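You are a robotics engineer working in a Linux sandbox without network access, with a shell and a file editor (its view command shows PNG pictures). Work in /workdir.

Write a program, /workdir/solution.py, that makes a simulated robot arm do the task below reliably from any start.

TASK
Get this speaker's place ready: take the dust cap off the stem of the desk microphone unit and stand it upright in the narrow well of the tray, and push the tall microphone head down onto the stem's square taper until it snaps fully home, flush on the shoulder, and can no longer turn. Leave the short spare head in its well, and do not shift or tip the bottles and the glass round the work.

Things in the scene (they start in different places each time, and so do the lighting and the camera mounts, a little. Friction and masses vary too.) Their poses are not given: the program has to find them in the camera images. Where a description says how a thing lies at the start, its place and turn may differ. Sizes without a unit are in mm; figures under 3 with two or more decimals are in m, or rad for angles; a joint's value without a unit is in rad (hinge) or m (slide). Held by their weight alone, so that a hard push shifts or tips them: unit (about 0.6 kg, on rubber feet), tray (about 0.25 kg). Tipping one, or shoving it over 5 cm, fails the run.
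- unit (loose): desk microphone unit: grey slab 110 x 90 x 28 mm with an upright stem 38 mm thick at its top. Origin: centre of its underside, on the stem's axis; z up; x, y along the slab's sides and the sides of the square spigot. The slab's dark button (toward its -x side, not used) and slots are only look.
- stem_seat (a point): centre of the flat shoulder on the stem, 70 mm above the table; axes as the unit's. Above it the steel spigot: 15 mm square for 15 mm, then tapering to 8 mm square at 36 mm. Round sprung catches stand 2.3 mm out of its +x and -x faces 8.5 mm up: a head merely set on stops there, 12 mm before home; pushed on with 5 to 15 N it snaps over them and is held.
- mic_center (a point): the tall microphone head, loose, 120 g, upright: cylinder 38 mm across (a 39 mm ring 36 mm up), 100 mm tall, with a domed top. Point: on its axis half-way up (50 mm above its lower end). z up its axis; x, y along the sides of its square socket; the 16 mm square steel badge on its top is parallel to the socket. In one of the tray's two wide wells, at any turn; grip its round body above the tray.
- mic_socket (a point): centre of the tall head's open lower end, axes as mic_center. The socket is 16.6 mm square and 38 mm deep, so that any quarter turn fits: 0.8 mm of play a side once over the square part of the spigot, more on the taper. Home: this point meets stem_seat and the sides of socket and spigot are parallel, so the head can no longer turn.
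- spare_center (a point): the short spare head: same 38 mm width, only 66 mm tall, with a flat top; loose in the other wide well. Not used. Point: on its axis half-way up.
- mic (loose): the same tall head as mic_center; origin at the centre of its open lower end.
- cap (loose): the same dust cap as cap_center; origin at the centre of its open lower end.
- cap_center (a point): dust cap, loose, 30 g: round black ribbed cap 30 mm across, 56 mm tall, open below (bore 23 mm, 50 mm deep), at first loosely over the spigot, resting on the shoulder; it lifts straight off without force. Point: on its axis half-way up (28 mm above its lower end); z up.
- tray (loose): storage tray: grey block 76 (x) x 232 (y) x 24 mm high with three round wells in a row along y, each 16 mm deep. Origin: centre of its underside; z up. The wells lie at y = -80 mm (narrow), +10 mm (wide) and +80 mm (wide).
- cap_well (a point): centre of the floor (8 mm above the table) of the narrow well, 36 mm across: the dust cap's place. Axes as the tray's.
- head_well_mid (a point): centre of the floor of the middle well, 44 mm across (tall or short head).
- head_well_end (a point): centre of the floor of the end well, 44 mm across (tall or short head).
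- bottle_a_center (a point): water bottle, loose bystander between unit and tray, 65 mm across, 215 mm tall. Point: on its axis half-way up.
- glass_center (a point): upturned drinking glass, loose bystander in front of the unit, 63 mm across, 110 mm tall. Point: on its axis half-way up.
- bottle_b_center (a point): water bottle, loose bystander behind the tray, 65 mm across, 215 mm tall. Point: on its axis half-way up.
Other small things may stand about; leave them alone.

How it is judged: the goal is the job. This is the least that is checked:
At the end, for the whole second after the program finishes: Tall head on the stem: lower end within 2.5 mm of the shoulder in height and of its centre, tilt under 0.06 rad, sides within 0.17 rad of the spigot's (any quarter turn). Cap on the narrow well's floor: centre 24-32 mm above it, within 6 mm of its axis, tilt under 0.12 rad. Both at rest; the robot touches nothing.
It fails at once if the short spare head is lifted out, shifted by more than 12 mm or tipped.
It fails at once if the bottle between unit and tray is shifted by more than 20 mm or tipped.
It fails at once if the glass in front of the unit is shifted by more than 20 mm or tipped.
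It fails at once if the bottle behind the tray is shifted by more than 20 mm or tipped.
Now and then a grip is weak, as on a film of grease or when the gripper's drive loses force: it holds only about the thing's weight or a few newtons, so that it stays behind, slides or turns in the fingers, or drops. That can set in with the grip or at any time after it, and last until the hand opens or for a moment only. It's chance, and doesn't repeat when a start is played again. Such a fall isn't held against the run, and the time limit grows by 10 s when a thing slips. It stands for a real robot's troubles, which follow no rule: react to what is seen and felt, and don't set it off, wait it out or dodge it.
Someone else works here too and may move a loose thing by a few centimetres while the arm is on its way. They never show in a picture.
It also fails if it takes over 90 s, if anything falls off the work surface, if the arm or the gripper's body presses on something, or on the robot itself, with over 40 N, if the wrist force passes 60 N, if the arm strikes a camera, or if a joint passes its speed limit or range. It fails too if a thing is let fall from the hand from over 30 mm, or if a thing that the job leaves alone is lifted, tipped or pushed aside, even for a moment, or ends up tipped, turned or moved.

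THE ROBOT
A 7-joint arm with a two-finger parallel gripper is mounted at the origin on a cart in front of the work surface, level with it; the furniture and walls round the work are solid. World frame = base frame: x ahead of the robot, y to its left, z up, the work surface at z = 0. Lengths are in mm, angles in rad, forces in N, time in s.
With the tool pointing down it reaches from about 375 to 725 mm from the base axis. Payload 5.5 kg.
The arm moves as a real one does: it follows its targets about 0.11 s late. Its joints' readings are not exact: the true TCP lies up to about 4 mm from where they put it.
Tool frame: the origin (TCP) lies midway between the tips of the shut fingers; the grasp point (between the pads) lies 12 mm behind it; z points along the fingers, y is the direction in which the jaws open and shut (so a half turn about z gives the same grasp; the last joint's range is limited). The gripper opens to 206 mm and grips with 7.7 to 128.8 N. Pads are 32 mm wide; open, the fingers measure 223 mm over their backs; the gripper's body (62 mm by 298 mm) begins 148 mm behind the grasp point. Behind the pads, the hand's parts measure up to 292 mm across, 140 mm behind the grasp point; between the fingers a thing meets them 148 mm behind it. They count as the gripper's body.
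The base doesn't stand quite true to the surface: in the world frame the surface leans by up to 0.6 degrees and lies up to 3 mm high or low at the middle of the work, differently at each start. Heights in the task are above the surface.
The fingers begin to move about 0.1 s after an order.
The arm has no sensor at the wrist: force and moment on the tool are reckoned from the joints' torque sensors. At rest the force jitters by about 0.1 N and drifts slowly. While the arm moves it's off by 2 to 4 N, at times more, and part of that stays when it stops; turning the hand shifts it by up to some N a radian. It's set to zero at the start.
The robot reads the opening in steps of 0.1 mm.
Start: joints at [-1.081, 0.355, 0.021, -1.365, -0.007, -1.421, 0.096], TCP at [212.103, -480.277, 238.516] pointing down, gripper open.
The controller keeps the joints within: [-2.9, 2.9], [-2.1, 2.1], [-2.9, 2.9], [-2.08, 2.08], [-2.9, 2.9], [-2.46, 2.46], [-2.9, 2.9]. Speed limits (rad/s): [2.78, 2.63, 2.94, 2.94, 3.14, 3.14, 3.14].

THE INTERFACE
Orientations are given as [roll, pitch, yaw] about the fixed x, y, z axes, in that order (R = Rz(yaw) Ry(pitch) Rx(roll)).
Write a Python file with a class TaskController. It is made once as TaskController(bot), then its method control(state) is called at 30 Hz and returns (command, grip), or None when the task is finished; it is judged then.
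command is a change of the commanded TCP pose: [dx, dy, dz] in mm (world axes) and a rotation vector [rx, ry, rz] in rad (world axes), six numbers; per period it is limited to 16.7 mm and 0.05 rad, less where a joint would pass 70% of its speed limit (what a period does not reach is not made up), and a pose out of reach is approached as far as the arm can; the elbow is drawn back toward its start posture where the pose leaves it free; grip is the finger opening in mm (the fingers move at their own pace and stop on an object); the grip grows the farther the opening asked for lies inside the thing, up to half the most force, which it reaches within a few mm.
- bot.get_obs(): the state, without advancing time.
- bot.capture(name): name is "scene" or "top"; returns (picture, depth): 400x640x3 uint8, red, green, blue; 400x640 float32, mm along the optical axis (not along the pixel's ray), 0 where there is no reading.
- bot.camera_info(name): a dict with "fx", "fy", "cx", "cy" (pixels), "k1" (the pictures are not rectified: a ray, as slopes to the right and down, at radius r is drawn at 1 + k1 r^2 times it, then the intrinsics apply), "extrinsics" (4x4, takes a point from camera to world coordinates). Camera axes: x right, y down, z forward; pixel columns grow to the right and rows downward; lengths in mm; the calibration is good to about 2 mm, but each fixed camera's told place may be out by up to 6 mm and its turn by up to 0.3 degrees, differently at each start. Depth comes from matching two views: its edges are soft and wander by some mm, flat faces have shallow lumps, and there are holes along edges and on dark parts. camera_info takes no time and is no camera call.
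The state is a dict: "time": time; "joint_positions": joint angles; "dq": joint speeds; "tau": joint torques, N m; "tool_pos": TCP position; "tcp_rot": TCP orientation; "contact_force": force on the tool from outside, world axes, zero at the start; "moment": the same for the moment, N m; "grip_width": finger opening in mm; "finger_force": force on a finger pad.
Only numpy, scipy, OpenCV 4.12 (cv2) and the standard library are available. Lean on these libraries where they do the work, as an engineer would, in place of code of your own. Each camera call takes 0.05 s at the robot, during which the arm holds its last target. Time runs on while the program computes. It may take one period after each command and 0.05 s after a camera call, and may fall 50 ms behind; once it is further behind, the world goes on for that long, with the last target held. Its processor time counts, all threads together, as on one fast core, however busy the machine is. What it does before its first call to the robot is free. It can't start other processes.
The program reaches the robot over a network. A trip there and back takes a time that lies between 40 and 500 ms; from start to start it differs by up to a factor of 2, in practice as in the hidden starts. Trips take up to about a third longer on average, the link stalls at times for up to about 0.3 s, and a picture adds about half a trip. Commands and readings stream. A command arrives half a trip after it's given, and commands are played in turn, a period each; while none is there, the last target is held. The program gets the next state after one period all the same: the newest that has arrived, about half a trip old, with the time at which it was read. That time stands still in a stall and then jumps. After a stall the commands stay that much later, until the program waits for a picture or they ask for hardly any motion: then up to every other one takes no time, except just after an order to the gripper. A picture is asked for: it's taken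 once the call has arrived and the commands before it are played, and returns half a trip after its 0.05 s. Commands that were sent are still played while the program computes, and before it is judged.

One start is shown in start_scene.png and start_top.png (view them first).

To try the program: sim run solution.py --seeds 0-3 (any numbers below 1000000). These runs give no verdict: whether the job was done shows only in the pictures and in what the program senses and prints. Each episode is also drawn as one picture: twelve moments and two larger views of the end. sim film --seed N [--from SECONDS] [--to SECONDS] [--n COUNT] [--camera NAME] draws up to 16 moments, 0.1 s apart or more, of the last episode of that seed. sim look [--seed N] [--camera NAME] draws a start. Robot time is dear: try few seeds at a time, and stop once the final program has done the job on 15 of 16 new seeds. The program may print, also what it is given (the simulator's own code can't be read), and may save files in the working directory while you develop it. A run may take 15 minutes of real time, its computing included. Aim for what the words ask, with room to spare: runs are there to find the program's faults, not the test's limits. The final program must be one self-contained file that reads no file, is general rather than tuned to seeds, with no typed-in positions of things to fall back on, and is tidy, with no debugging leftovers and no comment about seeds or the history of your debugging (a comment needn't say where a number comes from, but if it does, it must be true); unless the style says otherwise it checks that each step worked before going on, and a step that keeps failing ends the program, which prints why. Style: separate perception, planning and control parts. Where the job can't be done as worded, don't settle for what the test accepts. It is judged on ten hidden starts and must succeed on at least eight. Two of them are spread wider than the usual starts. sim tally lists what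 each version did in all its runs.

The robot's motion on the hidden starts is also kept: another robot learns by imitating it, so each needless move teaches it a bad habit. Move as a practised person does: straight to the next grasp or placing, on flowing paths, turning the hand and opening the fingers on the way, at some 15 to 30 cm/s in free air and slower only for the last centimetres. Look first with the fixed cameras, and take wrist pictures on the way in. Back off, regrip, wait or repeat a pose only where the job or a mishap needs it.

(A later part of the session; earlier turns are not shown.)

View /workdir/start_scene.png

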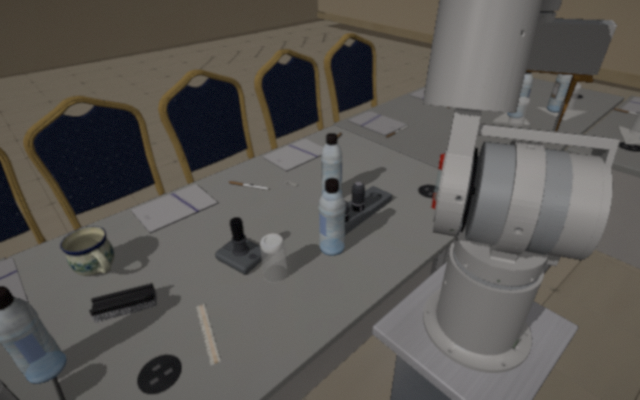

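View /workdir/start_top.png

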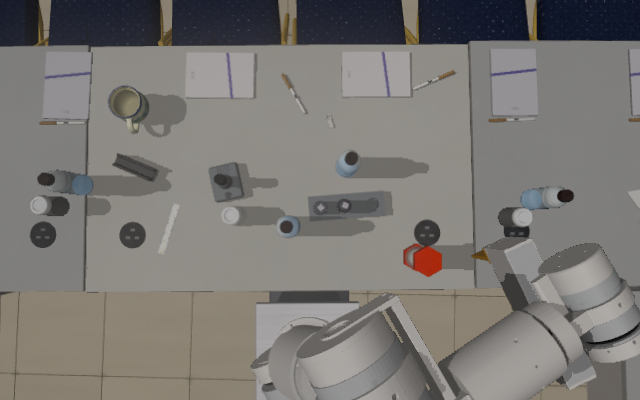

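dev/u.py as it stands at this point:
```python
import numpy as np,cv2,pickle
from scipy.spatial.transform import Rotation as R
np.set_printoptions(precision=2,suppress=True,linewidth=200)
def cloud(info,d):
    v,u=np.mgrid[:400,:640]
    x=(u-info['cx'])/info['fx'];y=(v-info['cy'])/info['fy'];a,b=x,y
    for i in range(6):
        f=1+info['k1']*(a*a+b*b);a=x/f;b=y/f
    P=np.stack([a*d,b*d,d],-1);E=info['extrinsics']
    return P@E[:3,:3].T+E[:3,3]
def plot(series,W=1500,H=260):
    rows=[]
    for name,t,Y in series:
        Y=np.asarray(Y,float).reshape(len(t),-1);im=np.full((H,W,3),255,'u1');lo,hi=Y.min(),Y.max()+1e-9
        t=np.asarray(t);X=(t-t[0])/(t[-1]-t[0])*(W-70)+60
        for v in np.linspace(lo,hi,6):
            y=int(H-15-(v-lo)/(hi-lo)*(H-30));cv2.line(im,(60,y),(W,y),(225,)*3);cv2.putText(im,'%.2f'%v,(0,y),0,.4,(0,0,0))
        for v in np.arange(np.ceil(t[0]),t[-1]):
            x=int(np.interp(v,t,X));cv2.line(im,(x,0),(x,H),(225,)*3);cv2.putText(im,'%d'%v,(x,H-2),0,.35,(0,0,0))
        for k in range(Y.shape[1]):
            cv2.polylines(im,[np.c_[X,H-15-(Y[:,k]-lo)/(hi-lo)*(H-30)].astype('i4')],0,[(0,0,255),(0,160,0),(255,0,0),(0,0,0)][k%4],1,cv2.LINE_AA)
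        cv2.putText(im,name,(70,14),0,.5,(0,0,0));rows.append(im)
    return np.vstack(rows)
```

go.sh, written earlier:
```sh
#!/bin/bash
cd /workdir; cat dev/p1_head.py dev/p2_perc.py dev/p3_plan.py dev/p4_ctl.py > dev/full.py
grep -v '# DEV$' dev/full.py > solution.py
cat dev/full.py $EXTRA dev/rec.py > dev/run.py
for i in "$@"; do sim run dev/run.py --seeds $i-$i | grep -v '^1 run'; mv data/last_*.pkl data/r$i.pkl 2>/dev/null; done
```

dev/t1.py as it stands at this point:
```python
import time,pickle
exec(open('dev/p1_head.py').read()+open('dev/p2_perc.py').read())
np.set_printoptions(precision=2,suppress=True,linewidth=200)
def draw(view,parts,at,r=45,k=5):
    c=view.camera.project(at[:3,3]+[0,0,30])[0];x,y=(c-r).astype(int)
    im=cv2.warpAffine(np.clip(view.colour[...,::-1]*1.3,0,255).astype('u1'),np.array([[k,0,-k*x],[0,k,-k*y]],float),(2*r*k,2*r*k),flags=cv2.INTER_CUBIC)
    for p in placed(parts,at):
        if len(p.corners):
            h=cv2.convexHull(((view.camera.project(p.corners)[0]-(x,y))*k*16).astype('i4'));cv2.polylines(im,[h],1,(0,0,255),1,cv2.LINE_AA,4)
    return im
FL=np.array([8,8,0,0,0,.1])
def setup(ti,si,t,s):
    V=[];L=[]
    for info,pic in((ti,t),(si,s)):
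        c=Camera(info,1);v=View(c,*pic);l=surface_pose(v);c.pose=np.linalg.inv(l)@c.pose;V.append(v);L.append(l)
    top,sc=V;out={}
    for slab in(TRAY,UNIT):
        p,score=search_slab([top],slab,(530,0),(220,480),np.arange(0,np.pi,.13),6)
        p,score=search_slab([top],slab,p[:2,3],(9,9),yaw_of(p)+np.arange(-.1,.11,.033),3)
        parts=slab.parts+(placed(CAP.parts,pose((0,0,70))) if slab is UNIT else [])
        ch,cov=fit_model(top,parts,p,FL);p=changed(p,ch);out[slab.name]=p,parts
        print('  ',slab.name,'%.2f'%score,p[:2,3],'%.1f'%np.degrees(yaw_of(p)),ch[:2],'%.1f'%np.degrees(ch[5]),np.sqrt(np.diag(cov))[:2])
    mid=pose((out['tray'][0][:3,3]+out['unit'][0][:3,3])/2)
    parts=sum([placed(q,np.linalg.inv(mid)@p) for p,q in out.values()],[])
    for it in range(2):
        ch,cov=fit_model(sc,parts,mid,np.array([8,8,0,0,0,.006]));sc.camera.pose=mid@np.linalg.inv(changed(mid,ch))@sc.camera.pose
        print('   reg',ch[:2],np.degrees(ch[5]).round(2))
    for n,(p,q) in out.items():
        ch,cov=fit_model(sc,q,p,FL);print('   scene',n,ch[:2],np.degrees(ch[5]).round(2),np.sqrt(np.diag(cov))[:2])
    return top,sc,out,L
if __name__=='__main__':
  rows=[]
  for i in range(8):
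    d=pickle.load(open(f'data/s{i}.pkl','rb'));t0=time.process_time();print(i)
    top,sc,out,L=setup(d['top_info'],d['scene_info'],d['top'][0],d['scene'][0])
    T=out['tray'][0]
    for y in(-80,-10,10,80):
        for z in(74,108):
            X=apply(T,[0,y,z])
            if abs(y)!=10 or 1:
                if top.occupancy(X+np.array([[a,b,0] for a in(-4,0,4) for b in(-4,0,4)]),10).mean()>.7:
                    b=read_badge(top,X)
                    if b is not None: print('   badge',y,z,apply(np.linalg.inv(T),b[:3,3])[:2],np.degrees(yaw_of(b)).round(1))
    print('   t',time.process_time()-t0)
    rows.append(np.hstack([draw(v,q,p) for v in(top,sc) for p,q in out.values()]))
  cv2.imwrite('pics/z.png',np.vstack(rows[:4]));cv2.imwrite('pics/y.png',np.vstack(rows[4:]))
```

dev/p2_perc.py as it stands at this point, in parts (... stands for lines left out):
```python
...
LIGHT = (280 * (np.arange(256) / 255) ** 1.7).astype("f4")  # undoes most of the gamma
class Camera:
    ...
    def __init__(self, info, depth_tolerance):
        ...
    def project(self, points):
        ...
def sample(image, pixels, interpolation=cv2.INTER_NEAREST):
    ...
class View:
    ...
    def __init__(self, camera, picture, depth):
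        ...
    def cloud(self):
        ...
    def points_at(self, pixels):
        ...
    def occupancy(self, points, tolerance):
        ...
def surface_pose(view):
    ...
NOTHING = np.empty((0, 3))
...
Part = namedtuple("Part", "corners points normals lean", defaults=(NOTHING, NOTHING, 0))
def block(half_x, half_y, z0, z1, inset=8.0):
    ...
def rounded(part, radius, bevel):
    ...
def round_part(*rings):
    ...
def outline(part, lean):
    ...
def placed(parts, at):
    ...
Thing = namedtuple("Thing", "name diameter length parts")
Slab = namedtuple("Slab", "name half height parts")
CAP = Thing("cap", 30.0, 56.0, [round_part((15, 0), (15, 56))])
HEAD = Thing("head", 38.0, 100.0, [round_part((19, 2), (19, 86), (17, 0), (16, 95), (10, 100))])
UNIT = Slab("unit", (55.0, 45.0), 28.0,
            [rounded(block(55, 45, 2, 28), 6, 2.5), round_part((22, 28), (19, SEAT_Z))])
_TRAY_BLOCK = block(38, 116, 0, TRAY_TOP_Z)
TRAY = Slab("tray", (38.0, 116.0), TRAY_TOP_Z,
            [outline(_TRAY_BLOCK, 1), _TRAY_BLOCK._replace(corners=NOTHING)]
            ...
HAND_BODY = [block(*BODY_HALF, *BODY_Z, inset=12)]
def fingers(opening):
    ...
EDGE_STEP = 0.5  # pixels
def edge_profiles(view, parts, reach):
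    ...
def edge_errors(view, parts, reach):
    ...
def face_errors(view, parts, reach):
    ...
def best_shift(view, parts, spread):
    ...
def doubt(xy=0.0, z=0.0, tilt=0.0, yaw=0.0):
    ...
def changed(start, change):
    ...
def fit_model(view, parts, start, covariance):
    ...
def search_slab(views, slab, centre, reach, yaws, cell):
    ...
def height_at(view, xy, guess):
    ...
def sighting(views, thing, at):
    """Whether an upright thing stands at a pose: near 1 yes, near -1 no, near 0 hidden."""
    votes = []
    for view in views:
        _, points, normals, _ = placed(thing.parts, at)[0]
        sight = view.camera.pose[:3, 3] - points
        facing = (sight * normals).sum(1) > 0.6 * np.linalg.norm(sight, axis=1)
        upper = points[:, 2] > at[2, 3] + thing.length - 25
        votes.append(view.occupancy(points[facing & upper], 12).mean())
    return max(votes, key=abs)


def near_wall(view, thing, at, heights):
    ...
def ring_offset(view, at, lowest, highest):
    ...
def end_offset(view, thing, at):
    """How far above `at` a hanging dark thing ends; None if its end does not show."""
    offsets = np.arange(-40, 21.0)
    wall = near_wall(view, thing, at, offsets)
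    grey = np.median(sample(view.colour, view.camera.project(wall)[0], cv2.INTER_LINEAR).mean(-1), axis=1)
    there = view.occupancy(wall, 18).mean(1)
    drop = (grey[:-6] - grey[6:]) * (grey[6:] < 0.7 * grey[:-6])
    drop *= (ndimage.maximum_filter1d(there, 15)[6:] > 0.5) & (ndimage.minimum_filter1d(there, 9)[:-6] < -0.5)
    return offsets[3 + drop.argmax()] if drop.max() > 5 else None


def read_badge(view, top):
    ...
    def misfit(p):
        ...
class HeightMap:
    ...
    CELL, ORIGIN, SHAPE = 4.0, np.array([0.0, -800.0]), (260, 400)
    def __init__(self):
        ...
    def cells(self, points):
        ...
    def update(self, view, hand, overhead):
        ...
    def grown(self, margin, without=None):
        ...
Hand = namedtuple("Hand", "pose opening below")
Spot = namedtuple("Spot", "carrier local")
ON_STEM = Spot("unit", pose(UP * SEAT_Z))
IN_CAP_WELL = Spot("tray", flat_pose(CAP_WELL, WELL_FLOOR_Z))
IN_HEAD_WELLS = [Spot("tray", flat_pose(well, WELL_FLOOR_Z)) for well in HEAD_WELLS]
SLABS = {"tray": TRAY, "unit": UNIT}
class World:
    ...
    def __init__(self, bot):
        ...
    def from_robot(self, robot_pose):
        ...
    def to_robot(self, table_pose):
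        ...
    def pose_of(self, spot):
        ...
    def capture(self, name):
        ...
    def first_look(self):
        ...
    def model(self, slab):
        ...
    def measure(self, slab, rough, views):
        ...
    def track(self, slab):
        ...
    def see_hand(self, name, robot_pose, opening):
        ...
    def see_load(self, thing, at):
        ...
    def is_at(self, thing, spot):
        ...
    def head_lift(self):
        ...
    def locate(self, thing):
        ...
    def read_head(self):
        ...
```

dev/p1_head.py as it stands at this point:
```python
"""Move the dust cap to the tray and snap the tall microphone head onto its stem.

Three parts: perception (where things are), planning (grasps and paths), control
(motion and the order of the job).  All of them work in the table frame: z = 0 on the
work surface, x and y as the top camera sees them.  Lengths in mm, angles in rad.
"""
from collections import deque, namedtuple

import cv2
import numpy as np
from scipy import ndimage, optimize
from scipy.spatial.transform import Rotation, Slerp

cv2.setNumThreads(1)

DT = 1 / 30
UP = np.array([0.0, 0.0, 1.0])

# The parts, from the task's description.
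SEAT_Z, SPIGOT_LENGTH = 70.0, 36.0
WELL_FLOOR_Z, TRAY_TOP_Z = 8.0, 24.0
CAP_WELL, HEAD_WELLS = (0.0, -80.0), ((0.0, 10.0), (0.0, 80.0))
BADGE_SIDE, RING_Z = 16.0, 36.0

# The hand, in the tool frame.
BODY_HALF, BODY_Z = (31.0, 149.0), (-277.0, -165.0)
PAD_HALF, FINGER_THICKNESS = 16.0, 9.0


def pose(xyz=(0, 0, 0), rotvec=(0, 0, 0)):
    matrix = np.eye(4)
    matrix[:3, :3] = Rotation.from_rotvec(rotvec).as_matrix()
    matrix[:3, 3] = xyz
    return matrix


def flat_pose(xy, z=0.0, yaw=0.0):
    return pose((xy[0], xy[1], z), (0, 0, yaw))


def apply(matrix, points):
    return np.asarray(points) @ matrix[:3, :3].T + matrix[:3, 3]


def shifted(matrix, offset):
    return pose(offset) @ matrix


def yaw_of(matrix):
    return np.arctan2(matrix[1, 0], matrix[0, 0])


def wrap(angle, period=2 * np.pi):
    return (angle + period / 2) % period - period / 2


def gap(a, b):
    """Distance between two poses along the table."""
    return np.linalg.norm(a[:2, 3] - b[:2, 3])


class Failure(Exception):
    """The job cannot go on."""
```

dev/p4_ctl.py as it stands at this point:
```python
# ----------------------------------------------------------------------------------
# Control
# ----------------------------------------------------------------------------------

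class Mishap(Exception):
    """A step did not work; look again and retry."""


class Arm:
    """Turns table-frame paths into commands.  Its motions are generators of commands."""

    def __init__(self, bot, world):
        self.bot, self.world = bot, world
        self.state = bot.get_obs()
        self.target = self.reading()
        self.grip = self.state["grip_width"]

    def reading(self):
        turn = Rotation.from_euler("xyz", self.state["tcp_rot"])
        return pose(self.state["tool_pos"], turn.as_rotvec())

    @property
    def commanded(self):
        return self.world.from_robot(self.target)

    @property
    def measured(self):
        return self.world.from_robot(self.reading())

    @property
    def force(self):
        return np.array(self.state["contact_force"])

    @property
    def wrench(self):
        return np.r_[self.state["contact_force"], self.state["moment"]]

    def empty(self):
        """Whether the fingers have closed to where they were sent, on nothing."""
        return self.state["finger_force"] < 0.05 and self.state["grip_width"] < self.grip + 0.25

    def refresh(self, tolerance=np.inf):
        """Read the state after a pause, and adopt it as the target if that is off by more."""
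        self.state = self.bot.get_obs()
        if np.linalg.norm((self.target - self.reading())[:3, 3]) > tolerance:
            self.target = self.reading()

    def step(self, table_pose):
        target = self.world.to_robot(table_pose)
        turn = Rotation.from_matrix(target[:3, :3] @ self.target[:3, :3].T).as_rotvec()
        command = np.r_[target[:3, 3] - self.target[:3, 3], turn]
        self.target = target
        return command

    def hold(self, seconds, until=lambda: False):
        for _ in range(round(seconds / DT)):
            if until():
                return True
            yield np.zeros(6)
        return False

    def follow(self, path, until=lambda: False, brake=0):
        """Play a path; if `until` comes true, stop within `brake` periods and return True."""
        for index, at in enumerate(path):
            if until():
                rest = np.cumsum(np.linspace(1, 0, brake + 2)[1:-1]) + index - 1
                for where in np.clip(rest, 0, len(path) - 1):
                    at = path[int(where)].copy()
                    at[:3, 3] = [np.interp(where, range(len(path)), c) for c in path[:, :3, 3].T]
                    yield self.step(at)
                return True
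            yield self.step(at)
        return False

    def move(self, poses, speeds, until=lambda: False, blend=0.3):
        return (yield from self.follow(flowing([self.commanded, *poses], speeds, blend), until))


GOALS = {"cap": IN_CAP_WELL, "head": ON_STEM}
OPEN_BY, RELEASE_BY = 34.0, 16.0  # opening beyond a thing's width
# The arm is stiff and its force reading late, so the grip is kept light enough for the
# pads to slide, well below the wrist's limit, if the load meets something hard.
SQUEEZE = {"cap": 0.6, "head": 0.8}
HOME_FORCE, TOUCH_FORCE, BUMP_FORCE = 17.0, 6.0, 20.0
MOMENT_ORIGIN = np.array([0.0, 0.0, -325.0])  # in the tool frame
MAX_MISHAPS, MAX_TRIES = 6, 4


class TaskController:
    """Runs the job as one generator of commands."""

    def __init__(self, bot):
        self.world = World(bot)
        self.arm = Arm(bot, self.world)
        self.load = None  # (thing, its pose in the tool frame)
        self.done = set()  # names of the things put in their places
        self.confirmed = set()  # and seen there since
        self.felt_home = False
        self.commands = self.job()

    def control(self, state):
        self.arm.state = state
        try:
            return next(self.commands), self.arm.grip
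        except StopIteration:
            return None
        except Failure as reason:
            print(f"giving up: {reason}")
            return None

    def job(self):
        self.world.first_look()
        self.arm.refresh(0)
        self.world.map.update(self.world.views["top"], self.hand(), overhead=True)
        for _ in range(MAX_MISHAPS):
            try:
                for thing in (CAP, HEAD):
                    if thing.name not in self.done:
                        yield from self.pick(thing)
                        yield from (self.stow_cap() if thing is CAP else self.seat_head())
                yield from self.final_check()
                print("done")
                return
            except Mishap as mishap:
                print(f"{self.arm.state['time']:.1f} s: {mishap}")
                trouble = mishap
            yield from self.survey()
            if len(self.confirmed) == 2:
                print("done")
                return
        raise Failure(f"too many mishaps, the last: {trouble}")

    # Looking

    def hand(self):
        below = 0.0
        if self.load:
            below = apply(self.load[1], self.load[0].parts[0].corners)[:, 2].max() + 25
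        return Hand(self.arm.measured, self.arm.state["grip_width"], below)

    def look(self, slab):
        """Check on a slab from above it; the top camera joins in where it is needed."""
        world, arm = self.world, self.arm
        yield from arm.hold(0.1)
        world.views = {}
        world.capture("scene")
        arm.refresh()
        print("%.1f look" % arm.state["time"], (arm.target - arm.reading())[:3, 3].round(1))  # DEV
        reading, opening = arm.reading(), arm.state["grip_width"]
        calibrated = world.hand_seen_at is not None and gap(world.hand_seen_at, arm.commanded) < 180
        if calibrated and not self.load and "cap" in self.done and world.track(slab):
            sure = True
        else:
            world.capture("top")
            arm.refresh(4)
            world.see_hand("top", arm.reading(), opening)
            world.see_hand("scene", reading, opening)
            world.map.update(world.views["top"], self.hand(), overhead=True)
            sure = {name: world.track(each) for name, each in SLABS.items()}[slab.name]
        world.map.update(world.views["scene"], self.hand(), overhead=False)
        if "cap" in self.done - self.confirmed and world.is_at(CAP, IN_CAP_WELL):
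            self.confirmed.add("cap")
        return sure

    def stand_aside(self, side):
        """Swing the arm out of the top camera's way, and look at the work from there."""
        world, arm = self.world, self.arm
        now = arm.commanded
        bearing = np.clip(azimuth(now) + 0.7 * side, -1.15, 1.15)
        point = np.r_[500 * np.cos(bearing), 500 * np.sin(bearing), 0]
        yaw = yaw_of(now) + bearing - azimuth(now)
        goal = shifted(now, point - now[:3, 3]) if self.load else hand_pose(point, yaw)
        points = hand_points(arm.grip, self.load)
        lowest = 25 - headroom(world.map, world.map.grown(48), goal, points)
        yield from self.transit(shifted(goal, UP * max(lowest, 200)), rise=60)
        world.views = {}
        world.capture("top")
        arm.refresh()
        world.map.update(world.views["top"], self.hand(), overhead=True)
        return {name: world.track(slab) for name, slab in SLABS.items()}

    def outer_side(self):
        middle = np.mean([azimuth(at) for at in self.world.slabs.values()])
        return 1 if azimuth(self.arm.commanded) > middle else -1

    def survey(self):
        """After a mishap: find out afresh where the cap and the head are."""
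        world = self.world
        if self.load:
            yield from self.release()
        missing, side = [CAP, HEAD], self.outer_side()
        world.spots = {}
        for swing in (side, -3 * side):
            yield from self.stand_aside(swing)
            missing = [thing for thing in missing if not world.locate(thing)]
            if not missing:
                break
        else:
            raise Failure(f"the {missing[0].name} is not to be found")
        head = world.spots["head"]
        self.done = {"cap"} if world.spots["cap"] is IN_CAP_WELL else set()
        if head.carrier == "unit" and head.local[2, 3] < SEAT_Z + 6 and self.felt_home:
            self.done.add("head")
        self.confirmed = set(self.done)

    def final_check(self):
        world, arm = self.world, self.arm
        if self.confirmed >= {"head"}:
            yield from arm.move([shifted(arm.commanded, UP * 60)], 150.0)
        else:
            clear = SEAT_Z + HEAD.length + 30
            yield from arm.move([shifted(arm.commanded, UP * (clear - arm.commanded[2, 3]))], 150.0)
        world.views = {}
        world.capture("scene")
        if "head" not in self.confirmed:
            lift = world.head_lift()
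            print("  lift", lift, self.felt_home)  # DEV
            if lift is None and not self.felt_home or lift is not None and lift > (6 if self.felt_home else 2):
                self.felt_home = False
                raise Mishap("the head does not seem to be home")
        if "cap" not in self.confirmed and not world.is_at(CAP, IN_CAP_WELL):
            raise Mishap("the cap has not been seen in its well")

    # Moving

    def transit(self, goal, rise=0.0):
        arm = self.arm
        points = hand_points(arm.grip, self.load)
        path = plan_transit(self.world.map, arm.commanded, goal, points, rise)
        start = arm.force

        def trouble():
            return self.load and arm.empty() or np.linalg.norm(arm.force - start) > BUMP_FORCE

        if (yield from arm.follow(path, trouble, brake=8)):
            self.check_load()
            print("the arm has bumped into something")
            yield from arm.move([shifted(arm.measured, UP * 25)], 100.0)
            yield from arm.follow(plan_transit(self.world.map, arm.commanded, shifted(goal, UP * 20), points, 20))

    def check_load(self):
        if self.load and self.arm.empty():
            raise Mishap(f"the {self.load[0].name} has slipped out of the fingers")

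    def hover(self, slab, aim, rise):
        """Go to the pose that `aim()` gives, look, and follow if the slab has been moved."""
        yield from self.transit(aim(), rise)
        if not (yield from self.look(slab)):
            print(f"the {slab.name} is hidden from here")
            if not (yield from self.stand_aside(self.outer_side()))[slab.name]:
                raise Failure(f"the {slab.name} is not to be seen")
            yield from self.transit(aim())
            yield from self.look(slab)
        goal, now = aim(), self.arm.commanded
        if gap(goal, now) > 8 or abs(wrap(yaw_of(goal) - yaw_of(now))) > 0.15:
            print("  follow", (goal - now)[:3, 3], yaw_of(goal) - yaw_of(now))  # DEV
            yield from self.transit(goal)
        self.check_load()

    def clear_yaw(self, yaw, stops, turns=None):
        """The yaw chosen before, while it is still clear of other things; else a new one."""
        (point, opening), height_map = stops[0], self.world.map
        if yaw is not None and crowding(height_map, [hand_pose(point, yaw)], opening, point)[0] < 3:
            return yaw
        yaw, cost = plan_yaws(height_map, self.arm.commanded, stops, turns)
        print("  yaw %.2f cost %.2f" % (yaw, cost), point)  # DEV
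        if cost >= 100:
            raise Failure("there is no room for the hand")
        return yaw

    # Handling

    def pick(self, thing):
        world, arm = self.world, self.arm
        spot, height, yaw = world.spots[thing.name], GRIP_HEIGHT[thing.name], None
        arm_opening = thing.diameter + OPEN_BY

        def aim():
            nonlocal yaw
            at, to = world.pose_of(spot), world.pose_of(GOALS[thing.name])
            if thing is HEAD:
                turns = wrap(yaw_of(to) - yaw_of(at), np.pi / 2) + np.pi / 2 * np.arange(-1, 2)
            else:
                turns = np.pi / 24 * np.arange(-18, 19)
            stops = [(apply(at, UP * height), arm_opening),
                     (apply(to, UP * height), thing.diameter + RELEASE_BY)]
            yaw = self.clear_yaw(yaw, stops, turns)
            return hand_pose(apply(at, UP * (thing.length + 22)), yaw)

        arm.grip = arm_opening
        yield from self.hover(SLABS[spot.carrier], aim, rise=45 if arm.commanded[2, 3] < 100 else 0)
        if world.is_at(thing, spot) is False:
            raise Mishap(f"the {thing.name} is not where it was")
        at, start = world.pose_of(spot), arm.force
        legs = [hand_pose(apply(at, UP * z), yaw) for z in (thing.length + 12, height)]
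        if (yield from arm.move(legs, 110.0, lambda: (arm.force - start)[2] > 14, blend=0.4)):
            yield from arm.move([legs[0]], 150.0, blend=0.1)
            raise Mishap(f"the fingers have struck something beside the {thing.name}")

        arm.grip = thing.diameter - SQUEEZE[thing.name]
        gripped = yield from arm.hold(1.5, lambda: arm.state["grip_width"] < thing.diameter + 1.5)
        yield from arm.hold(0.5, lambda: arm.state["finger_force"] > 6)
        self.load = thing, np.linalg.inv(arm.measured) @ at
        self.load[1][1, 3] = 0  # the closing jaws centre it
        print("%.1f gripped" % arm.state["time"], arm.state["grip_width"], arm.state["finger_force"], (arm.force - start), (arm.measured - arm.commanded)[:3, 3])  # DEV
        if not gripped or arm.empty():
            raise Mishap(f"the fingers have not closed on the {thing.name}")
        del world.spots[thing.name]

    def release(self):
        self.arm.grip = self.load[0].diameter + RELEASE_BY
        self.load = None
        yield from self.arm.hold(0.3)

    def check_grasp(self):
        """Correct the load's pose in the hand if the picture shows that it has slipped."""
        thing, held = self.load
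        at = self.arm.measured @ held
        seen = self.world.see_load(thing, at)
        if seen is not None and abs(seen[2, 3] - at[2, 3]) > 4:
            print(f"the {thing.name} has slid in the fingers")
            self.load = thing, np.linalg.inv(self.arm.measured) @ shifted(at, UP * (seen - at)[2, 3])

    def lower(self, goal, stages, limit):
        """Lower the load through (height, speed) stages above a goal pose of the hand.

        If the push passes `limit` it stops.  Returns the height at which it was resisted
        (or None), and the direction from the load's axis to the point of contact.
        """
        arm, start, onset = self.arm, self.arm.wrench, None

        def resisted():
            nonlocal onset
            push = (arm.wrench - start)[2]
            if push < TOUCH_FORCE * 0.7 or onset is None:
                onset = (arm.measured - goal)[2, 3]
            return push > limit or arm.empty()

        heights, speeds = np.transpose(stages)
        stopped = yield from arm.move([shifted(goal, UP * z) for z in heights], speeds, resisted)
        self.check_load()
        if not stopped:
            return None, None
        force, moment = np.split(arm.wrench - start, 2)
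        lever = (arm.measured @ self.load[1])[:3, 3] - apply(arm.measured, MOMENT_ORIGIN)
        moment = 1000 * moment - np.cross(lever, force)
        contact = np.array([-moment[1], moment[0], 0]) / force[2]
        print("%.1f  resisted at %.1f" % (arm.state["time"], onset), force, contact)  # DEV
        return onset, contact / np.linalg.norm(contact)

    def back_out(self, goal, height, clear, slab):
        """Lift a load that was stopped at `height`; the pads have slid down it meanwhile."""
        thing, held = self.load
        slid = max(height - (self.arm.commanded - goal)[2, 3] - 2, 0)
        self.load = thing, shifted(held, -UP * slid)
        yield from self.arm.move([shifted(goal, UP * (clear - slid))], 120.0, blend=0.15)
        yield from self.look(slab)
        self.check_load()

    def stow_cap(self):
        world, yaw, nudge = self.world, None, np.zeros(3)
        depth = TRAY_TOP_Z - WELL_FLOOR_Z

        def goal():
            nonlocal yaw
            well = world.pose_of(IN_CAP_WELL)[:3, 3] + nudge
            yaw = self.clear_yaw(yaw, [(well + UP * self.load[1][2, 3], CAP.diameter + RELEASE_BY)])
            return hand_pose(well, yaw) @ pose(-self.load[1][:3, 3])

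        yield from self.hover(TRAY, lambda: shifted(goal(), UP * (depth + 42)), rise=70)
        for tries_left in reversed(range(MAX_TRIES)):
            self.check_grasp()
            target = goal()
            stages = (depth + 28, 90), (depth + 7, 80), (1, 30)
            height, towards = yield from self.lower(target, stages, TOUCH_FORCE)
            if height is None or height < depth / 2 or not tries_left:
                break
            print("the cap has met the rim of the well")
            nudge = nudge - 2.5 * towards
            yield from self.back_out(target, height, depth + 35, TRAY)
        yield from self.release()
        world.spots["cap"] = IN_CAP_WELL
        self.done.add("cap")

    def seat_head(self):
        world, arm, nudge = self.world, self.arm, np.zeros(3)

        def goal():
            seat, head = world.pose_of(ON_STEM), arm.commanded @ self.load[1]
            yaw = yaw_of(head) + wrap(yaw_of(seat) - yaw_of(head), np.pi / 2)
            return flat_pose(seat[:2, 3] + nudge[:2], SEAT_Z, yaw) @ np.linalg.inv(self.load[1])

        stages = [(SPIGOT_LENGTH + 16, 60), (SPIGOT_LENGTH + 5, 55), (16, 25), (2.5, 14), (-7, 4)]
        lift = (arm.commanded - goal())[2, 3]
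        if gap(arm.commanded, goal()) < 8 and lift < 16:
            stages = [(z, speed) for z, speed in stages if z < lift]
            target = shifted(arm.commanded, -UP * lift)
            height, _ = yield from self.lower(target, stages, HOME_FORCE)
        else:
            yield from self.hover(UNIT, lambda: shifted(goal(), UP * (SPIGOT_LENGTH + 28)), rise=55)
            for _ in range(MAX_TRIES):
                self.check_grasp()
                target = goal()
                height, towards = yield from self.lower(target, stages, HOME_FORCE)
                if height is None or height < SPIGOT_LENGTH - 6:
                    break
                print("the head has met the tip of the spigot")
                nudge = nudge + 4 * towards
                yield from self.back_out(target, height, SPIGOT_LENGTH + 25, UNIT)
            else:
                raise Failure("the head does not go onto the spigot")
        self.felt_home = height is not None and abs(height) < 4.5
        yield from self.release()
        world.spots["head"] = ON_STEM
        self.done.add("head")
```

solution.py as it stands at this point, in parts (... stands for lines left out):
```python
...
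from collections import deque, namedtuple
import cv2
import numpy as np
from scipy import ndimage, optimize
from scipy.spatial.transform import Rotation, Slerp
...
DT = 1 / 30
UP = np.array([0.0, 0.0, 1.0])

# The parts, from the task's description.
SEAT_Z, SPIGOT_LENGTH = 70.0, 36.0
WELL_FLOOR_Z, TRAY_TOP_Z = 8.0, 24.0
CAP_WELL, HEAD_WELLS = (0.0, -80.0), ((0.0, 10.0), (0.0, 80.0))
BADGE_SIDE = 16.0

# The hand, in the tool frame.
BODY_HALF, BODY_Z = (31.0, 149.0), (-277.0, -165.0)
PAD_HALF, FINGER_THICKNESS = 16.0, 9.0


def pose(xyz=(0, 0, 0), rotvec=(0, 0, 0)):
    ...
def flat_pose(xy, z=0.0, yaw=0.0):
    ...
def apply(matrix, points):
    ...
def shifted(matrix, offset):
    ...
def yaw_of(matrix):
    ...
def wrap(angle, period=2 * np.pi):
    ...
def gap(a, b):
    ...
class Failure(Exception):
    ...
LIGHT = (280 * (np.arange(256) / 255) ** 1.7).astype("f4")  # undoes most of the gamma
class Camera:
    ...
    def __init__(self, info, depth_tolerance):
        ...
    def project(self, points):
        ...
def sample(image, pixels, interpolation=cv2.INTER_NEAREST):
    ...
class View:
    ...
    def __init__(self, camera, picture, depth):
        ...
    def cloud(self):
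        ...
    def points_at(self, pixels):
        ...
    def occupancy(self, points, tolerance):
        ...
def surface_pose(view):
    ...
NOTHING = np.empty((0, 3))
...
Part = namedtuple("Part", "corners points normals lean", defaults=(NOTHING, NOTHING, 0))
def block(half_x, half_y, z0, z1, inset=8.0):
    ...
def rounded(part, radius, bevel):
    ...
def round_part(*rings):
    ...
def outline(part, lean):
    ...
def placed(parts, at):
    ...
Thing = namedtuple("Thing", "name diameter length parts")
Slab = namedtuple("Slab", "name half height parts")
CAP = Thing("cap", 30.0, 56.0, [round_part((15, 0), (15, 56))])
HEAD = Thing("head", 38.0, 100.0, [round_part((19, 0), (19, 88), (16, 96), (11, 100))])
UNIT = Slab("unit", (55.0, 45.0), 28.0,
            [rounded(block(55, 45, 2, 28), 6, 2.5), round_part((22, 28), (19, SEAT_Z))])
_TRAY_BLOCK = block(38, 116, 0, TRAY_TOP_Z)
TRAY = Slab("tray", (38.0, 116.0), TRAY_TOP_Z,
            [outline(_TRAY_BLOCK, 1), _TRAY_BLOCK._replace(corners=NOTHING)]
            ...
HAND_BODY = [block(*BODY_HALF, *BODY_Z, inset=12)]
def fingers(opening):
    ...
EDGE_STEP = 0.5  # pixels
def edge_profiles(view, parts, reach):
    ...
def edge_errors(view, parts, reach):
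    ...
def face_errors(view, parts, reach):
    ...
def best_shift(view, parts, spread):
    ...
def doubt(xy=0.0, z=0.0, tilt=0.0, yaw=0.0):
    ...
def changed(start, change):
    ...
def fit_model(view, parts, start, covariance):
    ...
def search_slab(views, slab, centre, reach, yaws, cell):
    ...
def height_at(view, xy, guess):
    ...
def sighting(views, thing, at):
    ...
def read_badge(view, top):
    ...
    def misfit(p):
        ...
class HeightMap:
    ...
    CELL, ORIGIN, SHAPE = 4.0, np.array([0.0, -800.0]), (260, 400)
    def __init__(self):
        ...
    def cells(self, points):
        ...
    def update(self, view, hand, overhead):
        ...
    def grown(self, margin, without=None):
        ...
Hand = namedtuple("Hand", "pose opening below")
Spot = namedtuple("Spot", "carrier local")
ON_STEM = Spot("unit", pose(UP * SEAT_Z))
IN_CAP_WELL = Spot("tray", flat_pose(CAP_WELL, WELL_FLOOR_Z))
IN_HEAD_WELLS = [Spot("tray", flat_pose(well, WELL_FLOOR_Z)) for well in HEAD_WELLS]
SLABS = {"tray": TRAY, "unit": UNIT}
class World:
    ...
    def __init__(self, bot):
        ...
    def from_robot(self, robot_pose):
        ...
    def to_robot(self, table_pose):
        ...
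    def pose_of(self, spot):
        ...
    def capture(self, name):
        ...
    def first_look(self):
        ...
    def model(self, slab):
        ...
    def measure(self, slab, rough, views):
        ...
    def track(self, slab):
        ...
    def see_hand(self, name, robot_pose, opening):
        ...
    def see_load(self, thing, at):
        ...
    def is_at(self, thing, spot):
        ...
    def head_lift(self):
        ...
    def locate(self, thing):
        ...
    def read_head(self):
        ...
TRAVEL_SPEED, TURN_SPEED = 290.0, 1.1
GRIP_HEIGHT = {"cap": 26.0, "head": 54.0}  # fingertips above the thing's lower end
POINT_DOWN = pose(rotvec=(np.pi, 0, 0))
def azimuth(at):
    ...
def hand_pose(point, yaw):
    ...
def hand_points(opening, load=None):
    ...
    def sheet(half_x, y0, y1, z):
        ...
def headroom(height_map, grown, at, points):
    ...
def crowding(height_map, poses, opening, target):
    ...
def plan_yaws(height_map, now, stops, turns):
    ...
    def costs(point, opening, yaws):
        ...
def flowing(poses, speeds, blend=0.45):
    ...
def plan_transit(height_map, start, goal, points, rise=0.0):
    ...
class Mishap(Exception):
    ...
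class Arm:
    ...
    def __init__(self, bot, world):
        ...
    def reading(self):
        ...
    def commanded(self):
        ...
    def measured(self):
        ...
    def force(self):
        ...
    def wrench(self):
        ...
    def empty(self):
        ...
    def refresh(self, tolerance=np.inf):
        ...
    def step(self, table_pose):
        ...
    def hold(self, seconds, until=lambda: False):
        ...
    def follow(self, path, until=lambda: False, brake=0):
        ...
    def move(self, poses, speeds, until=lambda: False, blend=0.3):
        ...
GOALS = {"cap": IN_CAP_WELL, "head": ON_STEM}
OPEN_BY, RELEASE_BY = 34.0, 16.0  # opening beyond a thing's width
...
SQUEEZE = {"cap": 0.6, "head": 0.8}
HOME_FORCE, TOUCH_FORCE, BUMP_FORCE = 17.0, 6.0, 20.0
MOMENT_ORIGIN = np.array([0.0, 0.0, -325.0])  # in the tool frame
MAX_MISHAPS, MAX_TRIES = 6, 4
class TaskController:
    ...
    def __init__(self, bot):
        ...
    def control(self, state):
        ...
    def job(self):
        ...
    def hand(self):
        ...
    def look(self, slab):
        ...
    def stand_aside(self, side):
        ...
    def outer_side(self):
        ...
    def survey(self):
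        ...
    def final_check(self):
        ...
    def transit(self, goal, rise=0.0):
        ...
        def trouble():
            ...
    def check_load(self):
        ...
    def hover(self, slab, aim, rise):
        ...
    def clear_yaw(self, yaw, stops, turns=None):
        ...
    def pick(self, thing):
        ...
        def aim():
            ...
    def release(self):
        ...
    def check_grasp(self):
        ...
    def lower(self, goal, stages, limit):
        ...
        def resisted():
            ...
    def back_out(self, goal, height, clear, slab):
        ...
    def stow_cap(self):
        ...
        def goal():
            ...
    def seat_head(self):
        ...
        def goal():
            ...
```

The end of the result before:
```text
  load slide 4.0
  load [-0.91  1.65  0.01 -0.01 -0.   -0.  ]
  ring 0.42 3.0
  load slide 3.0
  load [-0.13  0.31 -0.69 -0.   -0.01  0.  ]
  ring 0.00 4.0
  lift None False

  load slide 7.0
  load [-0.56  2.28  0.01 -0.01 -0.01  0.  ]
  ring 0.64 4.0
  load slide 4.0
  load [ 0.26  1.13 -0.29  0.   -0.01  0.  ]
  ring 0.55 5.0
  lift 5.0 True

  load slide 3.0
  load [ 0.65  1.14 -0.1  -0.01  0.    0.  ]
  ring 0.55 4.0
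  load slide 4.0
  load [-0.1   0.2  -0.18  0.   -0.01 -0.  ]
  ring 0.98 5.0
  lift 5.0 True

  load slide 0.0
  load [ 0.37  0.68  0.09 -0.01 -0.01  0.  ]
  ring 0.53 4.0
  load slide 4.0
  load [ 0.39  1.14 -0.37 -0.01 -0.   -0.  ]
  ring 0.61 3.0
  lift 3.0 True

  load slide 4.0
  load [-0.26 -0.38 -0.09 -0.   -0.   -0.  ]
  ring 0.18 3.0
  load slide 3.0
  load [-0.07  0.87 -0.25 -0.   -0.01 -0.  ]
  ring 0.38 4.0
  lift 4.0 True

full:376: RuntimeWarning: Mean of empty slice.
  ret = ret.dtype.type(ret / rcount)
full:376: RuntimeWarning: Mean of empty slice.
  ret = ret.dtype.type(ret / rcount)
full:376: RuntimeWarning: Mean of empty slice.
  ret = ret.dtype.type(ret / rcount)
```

```bash
cd /workdir; python3 - <<'E'
s=open('dev/p2_perc.py').read()
s=s.replace("thing.length - 25","thing.length - 36")
s=s.replace("return offsets[3 + drop.argmax()] if drop.max() > 5 else None","return offsets[drop.argmax()] if drop.max() > 5 else None  # blur shortens it by some 3 mm")
open('dev/p2_perc.py','w').write(s)
s=open('dev/p1_head.py').read()
s=s.replace("BADGE_SIDE, RING_Z = 16.0, 36.0","BADGE_SIDE = 16.0\nRING_Z = 40.0  # middle of the head's ring as it shows in the scene picture")
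open('dev/p1_head.py','w').write(s)
s=open('dev/p4_ctl.py').read()
s=s.replace("abs(seen[2, 3] - at[2, 3]) > 4:","abs(seen[2, 3] - at[2, 3]) > (3 if thing is HEAD else 6):")
s=s.replace("(6 if self.felt_home else 2)","(6 if self.felt_home else 2.5)")
open('dev/p4_ctl.py','w').write(s)
E
dev/go.sh 5 6 7 8 9 10 11 12 > log1.txt; grep -vE "hand (top|scene)|track|  ->.*[^D] $|  -> .*(True|False|None) $|sight|picture|printed|look \[|ring |badge|yaw " log1.txt
```

```text
seed 5: ran (26.28 s, 0.26 s of it while the program computed)
  peaks (forces smoothed over 0.04 s; joint_speed as a share of its limit): {'wrist_N': 32.06, 'joint_speed': 0.28}
    5.3 gripped 29.746 9.69468039543699 [1.62 0.26 1.51] [-0.67 -0.02  0.01]
      load slide None
    15.3 gripped 37.664 11.384800896048546 [-0.77  2.28 16.18] [-1.01 -0.89 -0.02]
      load slide 0.0
      load [ 1.08 -2.04  0.25 -0.    0.   -0.  ]
    23.2  resisted at 0.8 [-0.65  4.77 19.07] [ -1.07 -13.49   0.  ]
      lift 0.0 True
    done
seed 6: ran (27.82 s, 0.21 s of it while the program computed)
  peaks (forces smoothed over 0.04 s; joint_speed as a share of its limit): {'wrist_N': 33.15, 'joint_speed': 0.4}
    6.7 gripped 29.746 7.977127705235034 [ 0.97  1.58 -0.21] [-0.19 -0.69  0.28]
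      load slide 3.0
      load [ 0.91 -0.48  0.13  0.    0.    0.  ]
    17.3 gripped 37.771 12.734875828027725 [-0.05 -0.59  0.7 ] [-0.71 -0.2  -1.8 ]
      load slide -1.0
      load [ 1.84  1.2   0.37 -0.01 -0.01  0.  ]
    24.8  resisted at 0.2 [-1.95 -1.   18.92] [-6.13  9.55  0.  ]
      lift 0.0 True
    done
seed 7: ran (27.12 s, 0.23 s of it while the program computed)
  peaks (forces smoothed over 0.04 s; joint_speed as a share of its limit): {'wrist_N': 32.77, 'joint_speed': 0.41}
    5.7 gripped 29.639 7.020062506198883 [0.04 0.41 1.32] [-0.83  0.05 -0.16]
      load slide 3.0
      load [ 0.24 -0.22  0.05 -0.   -0.   -0.  ]
    16.1 gripped 37.664 10.747943222522736 [-1.17 -0.77  5.47] [ 0.28 -0.03  0.33]
      load slide None
    24.0  resisted at -0.9 [-1.9   1.08 17.16] [14.69  4.03  0.  ]
      lift 0.0 True
    done
seed 8: ran (27.47 s, 0.19 s of it while the program computed)
  peaks (forces smoothed over 0.04 s; joint_speed as a share of its limit): {'wrist_N': 27.68, 'joint_speed': 0.39}
    6.8 gripped 29.639 7.216493859887123 [ 0.37 -1.43 -1.39] [ 0.18 -0.36  0.45]
      load slide -3.0
      load [-0.39 -0.56  0.14 -0.   -0.    0.  ]
    16.9 gripped 37.771 13.385280892252922 [-0.23  1.93 14.86] [-0.3  -0.38 -1.06]
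      load slide -1.0
      load [ 2.53  1.28  0.32  0.01 -0.    0.  ]
    24.5  resisted at 0.0 [-2.03  0.09 17.77] [3.72 1.81 0.  ]
      lift -1.0 True
    done
seed 9: ran (26.37 s, 0.26 s of it while the program computed)
  peaks (forces smoothed over 0.04 s; joint_speed as a share of its limit): {'wrist_N': 21.43, 'joint_speed': 0.44}
      follow [-8.59 -4.08 -5.91] -0.0020166158558743118
    6.2 gripped 29.853 6.483355996672591 [-0.71 -0.65 -1.19] [-1.69  0.24 -0.64]
      load slide 3.0
      load [ 1.2  -0.24  0.26 -0.01  0.01 -0.  ]
    15.8 gripped 37.449999999999996 6.847697622142732 [ 0.97 -0.56 10.26] [ 0.07 -0.73 -0.67]
      load slide 1.0
      load [ 0.6  -1.52  0.27  0.01 -0.01  0.  ]
    23.4  resisted at 0.8 [-3.53  3.15 17.5 ] [ 24.15 -38.76   0.  ]
      lift 1.0 True
    done
seed 10: ran (27.02 s, 0.22 s of it while the program computed)
  peaks (forces smoothed over 0.04 s; joint_speed as a share of its limit): {'wrist_N': 26.26, 'joint_speed': 0.31}
    6.7 gripped 29.853 7.541747617697752 [0.44 0.87 0.53] [-0.25 -0.64  0.24]
      load slide 0.0
      load [ 0.08  0.08  0.19 -0.   -0.   -0.  ]
    16.7 gripped 37.557 7.454290520399809 [-0.45 -0.85  0.63] [ 0.49 -0.39  0.48]
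      load slide -2.0
      load [ 0.79 -0.39  0.32 -0.   -0.01  0.  ]
    24.1  resisted at 1.4 [-0.85  0.29 17.94] [-4.8   2.46  0.  ]
      lift -1.0 True
    done
seed 11: ran (28.22 s, 0.23 s of it while the program computed)
  peaks (forces smoothed over 0.04 s; joint_speed as a share of its limit): {'wrist_N': 33.51, 'joint_speed': 0.41}
    6.8 gripped 29.639 6.642744317650795 [-1.56  0.71 -0.9 ] [ 0.2  -0.6   0.45]
      load slide 6.0
      load [ 0.68 -1.2   0.15  0.    0.    0.  ]
    the cap has slid in the fingers
    17.5 gripped 37.771 13.128295987844467 [-0.48 -0.31  4.59] [-0.61 -0.29 -1.69]
      load slide 2.0
      load [ 2.14 -0.39  0.19  0.01 -0.    0.  ]
    25.1  resisted at 1.0 [-2.32 -0.31 17.19] [-0.98 22.83  0.  ]
      lift 1.0 True
    done
seed 12: ran (24.86 s, 0.22 s of it while the program computed)
  peaks (forces smoothed over 0.04 s; joint_speed as a share of its limit): {'wrist_N': 28.79, 'joint_speed': 0.39}
    5.7 gripped 29.639 6.160593330860138 [ 0.57 -0.54  0.35] [-0.74 -0.35  0.01]
      load slide 4.0
      load [ 1.81  0.5  -0.   -0.   -0.    0.  ]
    15.0 gripped 37.664 8.942362032830715 [ 0.67 -0.87 10.29] [-0.33 -0.4  -0.67]
      load slide 2.0
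      load [ 1.45 -0.34 -0.07 -0.   -0.01  0.  ]
    21.9  resisted at 1.1 [-3.44  1.97 18.93] [ -9.08 -14.65   0.  ]
      lift None True
    done
```

```bash
cd /workdir; ls -t pics | head -3; cat > dev/ff.py <<'E'
from u import *
import sys
for i in sys.argv[1:]:
    log=pickle.load(open(f'data/r{i}.pkl','rb'))[0];o=''
    for lo,hi in((25,30),(35,38)):
        L=[l for l in log if lo<l[2]<hi][22:]
        if L:f=[l[3]['finger_force'] for l in L];o+=' ff %.1f..%.1f'%(min(f),max(f))
    print(i,o)
E
python3 dev/ff.py 1 2 3 4 5 6 7 8 9 10 11 12; grep -E "track" log1.txt | awk '{print $2,$(NF-3),$(NF-2),$0}' | sort -k3 -n | head -5; cp pics/film_*_9.png pics/z.png
```

View /workdir/pics/z.png

```text
film_30_12.png
film_29_11.png
film_28_10.png
1  ff 8.4..8.6 ff 12.9..13.2
2  ff 9.8..10.3 ff 0.0..19.7
3  ff 6.7..9.7 ff 13.2..16.3
4  ff 7.7..7.9 ff 12.3..12.5
5  ff 10.7..11.2 ff 15.2..15.5
6  ff 11.4..11.5 ff 17.8..18.0
7  ff 7.0..8.2 ff 10.7..15.0
8  ff 9.3..9.3 ff 18.3..18.4
9  ff 12.2..12.3 ff 9.4..10.1
10  ff 12.0..12.0 ff 13.2..13.3
11  ff 8.0..8.8 ff 17.9..18.4
12  ff 8.1..8.2 ff 14.5..14.8
tray 0.51 0.026       track tray ['scene'] 0.51 0.026 [-4. -4.]
unit 0.33 0.044       track unit ['scene', 'top'] 0.33 0.044 [0. 8.]
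tray 0.41 0.049       track tray ['scene'] 0.41 0.049 [-4.  4.]
tray 0.58 0.069       track tray ['scene'] 0.58 0.069 [-4.  8.]
unit 0.35 0.070       track unit ['scene', 'top'] 0.35 0.070 [0. 4.]
```

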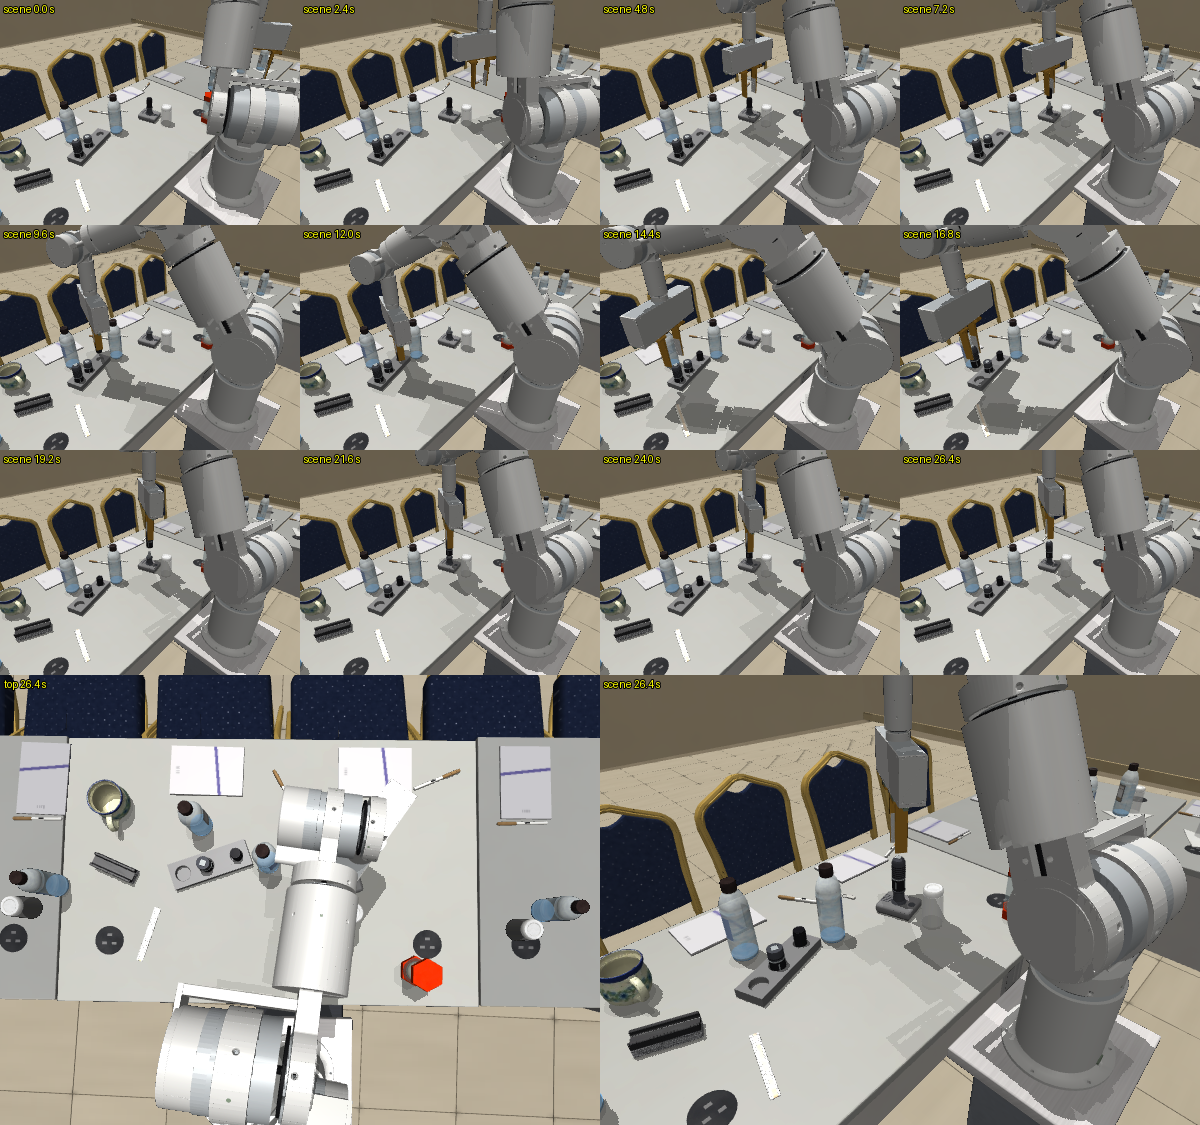

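```bash
cd /workdir; python3 - <<'E'
s=open('dev/p4_ctl.py').read()
s=s.replace('''SQUEEZE = {"cap": 0.6, "head": 0.8}''','''GRIP_FORCE = {"cap": 11.0, "head": 15.0}
GRIP_STIFFNESS = 21.0  # N per mm of opening asked for inside the thing''')
s=s.replace("thing.diameter - SQUEEZE[thing.name]","thing.diameter - 0.15 - GRIP_FORCE[thing.name] / GRIP_STIFFNESS")
s=s.replace('''        arm, start, onset = self.arm, self.arm.wrench, None
''','''        arm, start, onset = self.arm, self.arm.wrench, None
        shortfall = GRIP_FORCE[self.load[0].name] - arm.state["finger_force"]
        if arm.state["finger_force"] > 5:
            arm.grip -= np.clip(shortfall / GRIP_STIFFNESS, -0.3, 0.3)
''')
s=s.replace("abs(seen[2, 3] - at[2, 3]) > (3 if thing is HEAD else 6):","not -4 < seen[2, 3] - at[2, 3] < (4 if thing is HEAD else 10):")
open('dev/p4_ctl.py','w').write(s)
E
cat > dev/sum.sh <<'E'
grep -vE "hand (top|scene)|track|  -> .*(True|False|None) $|sight|picture|printed|look \[|ring |badge|  yaw |load \[|gripped" $1 | sed 's/peaks.*: {/{/'
E
dev/go.sh 13 14 15 16 17 18 19 20 21 22 > log2.txt; sh dev/sum.sh log2.txt; python3 dev/ff.py 13 14 15 16 17 18 19 20 21 22
```

```text
seed 13: ran (26.02 s, 0.28 s of it while the program computed)
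  {'wrist_N': 32.57, 'joint_speed': 0.31}
      load slide -1.0
      load slide -1.0
    22.8  resisted at 0.3 [-0.75  1.87 17.98] [-16.83 -21.94   0.  ]
      lift 0.0 True
    done
seed 14: ran (24.9 s, 0.28 s of it while the program computed)
  {'wrist_N': 34.5, 'joint_speed': 0.2}
      load slide 0.0
        -> [-2.92 -0.47] 0.4 [0.64 0.8 ] True MOVED
        -> [1.38 0.14] -3.6 [1.36 1.41] False MOVED
      load slide 1.0
    21.9  resisted at 1.3 [-2.19  4.52 20.43] [  9.27 -18.23   0.  ]
      lift -2.0 True
    done
seed 15: ran (28.48 s, 0.24 s of it while the program computed)
  {'wrist_N': 32.02, 'joint_speed': 0.43}
      load slide None
      load slide 1.0
    25.3  resisted at -0.3 [-3.58  2.27 18.69] [  7.4  -61.86   0.  ]
      lift 0.0 True
    done
seed 16: ran (33.72 s, 0.42 s of it while the program computed)
  {'wrist_N': 29.39, 'joint_speed': 0.32}
    the unit is hidden from here
      load slide 5.0
        -> [-0.28 -2.85] -3.9 [1.58 1.55] False MOVED
      load slide 1.0
    30.5  resisted at -0.4 [-4.6   2.07 17.91] [27.76 -9.05  0.  ]
      lift -1.0 True
    done
seed 17: ran (28.91 s, 0.14 s of it while the program computed)
  {'wrist_N': 29.35, 'joint_speed': 0.36}
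      load slide -2.0
    the arm has bumped into something
      load slide 0.0
    25.9  resisted at 0.4 [-3.74 -1.24 17.95] [ -1.88 -10.47   0.  ]
      lift -1.0 True
    done
seed 18: ran (26.12 s, 0.41 s of it while the program computed)
  {'wrist_N': 28.85, 'joint_speed': 0.22}
      load slide 3.0
      load slide -1.0
    23.1  resisted at 1.5 [-2.71  0.66 17.57] [21.29 12.15  0.  ]
      lift 0.0 True
    done
seed 19: ran (27.09 s, 0.34 s of it while the program computed)
  {'wrist_N': 28.42, 'joint_speed': 0.27}
      follow [-6.77 -7.86 -3.2 ] -0.00017756757479348018
      load slide 1.0
      load slide 0.0
    24.1  resisted at 1.3 [ 0.01  0.03 17.37] [-18.82  13.91   0.  ]
      lift 2.0 True
    done
seed 20: ran (30.48 s, 0.37 s of it while the program computed)
  {'wrist_N': 33.79, 'joint_speed': 0.37}
      load slide 0.0
    10.9  resisted at 15.6 [-2.45  3.7  11.09] [ 37.5  -55.59   0.  ]
    the cap has met the rim of the well
      load slide -6.0
    the cap has slid in the fingers
    the arm has bumped into something
        -> [-0.35 -3.02] -1.2 [0.63 0.73] True MOVED
      load slide 0.0
    27.4  resisted at 0.2 [-3.31  3.58 18.82] [24.47 -8.84  0.  ]
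      lift 0.0 True
    done
seed 21: ran (27.07 s, 0.32 s of it while the program computed)
  {'wrist_N': 29.61, 'joint_speed': 0.41}
      follow [-5.64 -6.27 -6.64] -0.0007327650489167836
      load slide 1.0
      load slide 2.0
    24.1  resisted at 0.7 [-3.64  2.2  17.21] [ 33.06 -39.97   0.  ]
      lift 1.0 True
    done
seed 22: ran (27.72 s, 0.36 s of it while the program computed)
  {'wrist_N': 32.64, 'joint_speed': 0.35}
      load slide 1.0
      load slide -1.0
    24.5  resisted at 1.6 [-3.04  6.27 18.18] [ 28.12 -17.57   0.  ]
      lift -2.0 True
    done
13  ff 8.5..10.5 ff 14.5..15.3
14  ff 10.3..11.0 ff 14.9..16.3
15  ff 10.9..13.8 ff 14.9..15.8
16  ff 6.2..10.8 ff 13.8..17.0
17  ff 9.4..10.8 ff 14.8..18.5
18  ff 9.6..10.9 ff 14.7..16.9
19  ff 10.0..10.9 ff 14.1..15.2
20  ff 10.9..11.8 ff 14.3..15.2
21  ff 9.1..10.7 ff 15.0..15.2
22  ff 0.0..10.9 ff 13.7..16.2
```

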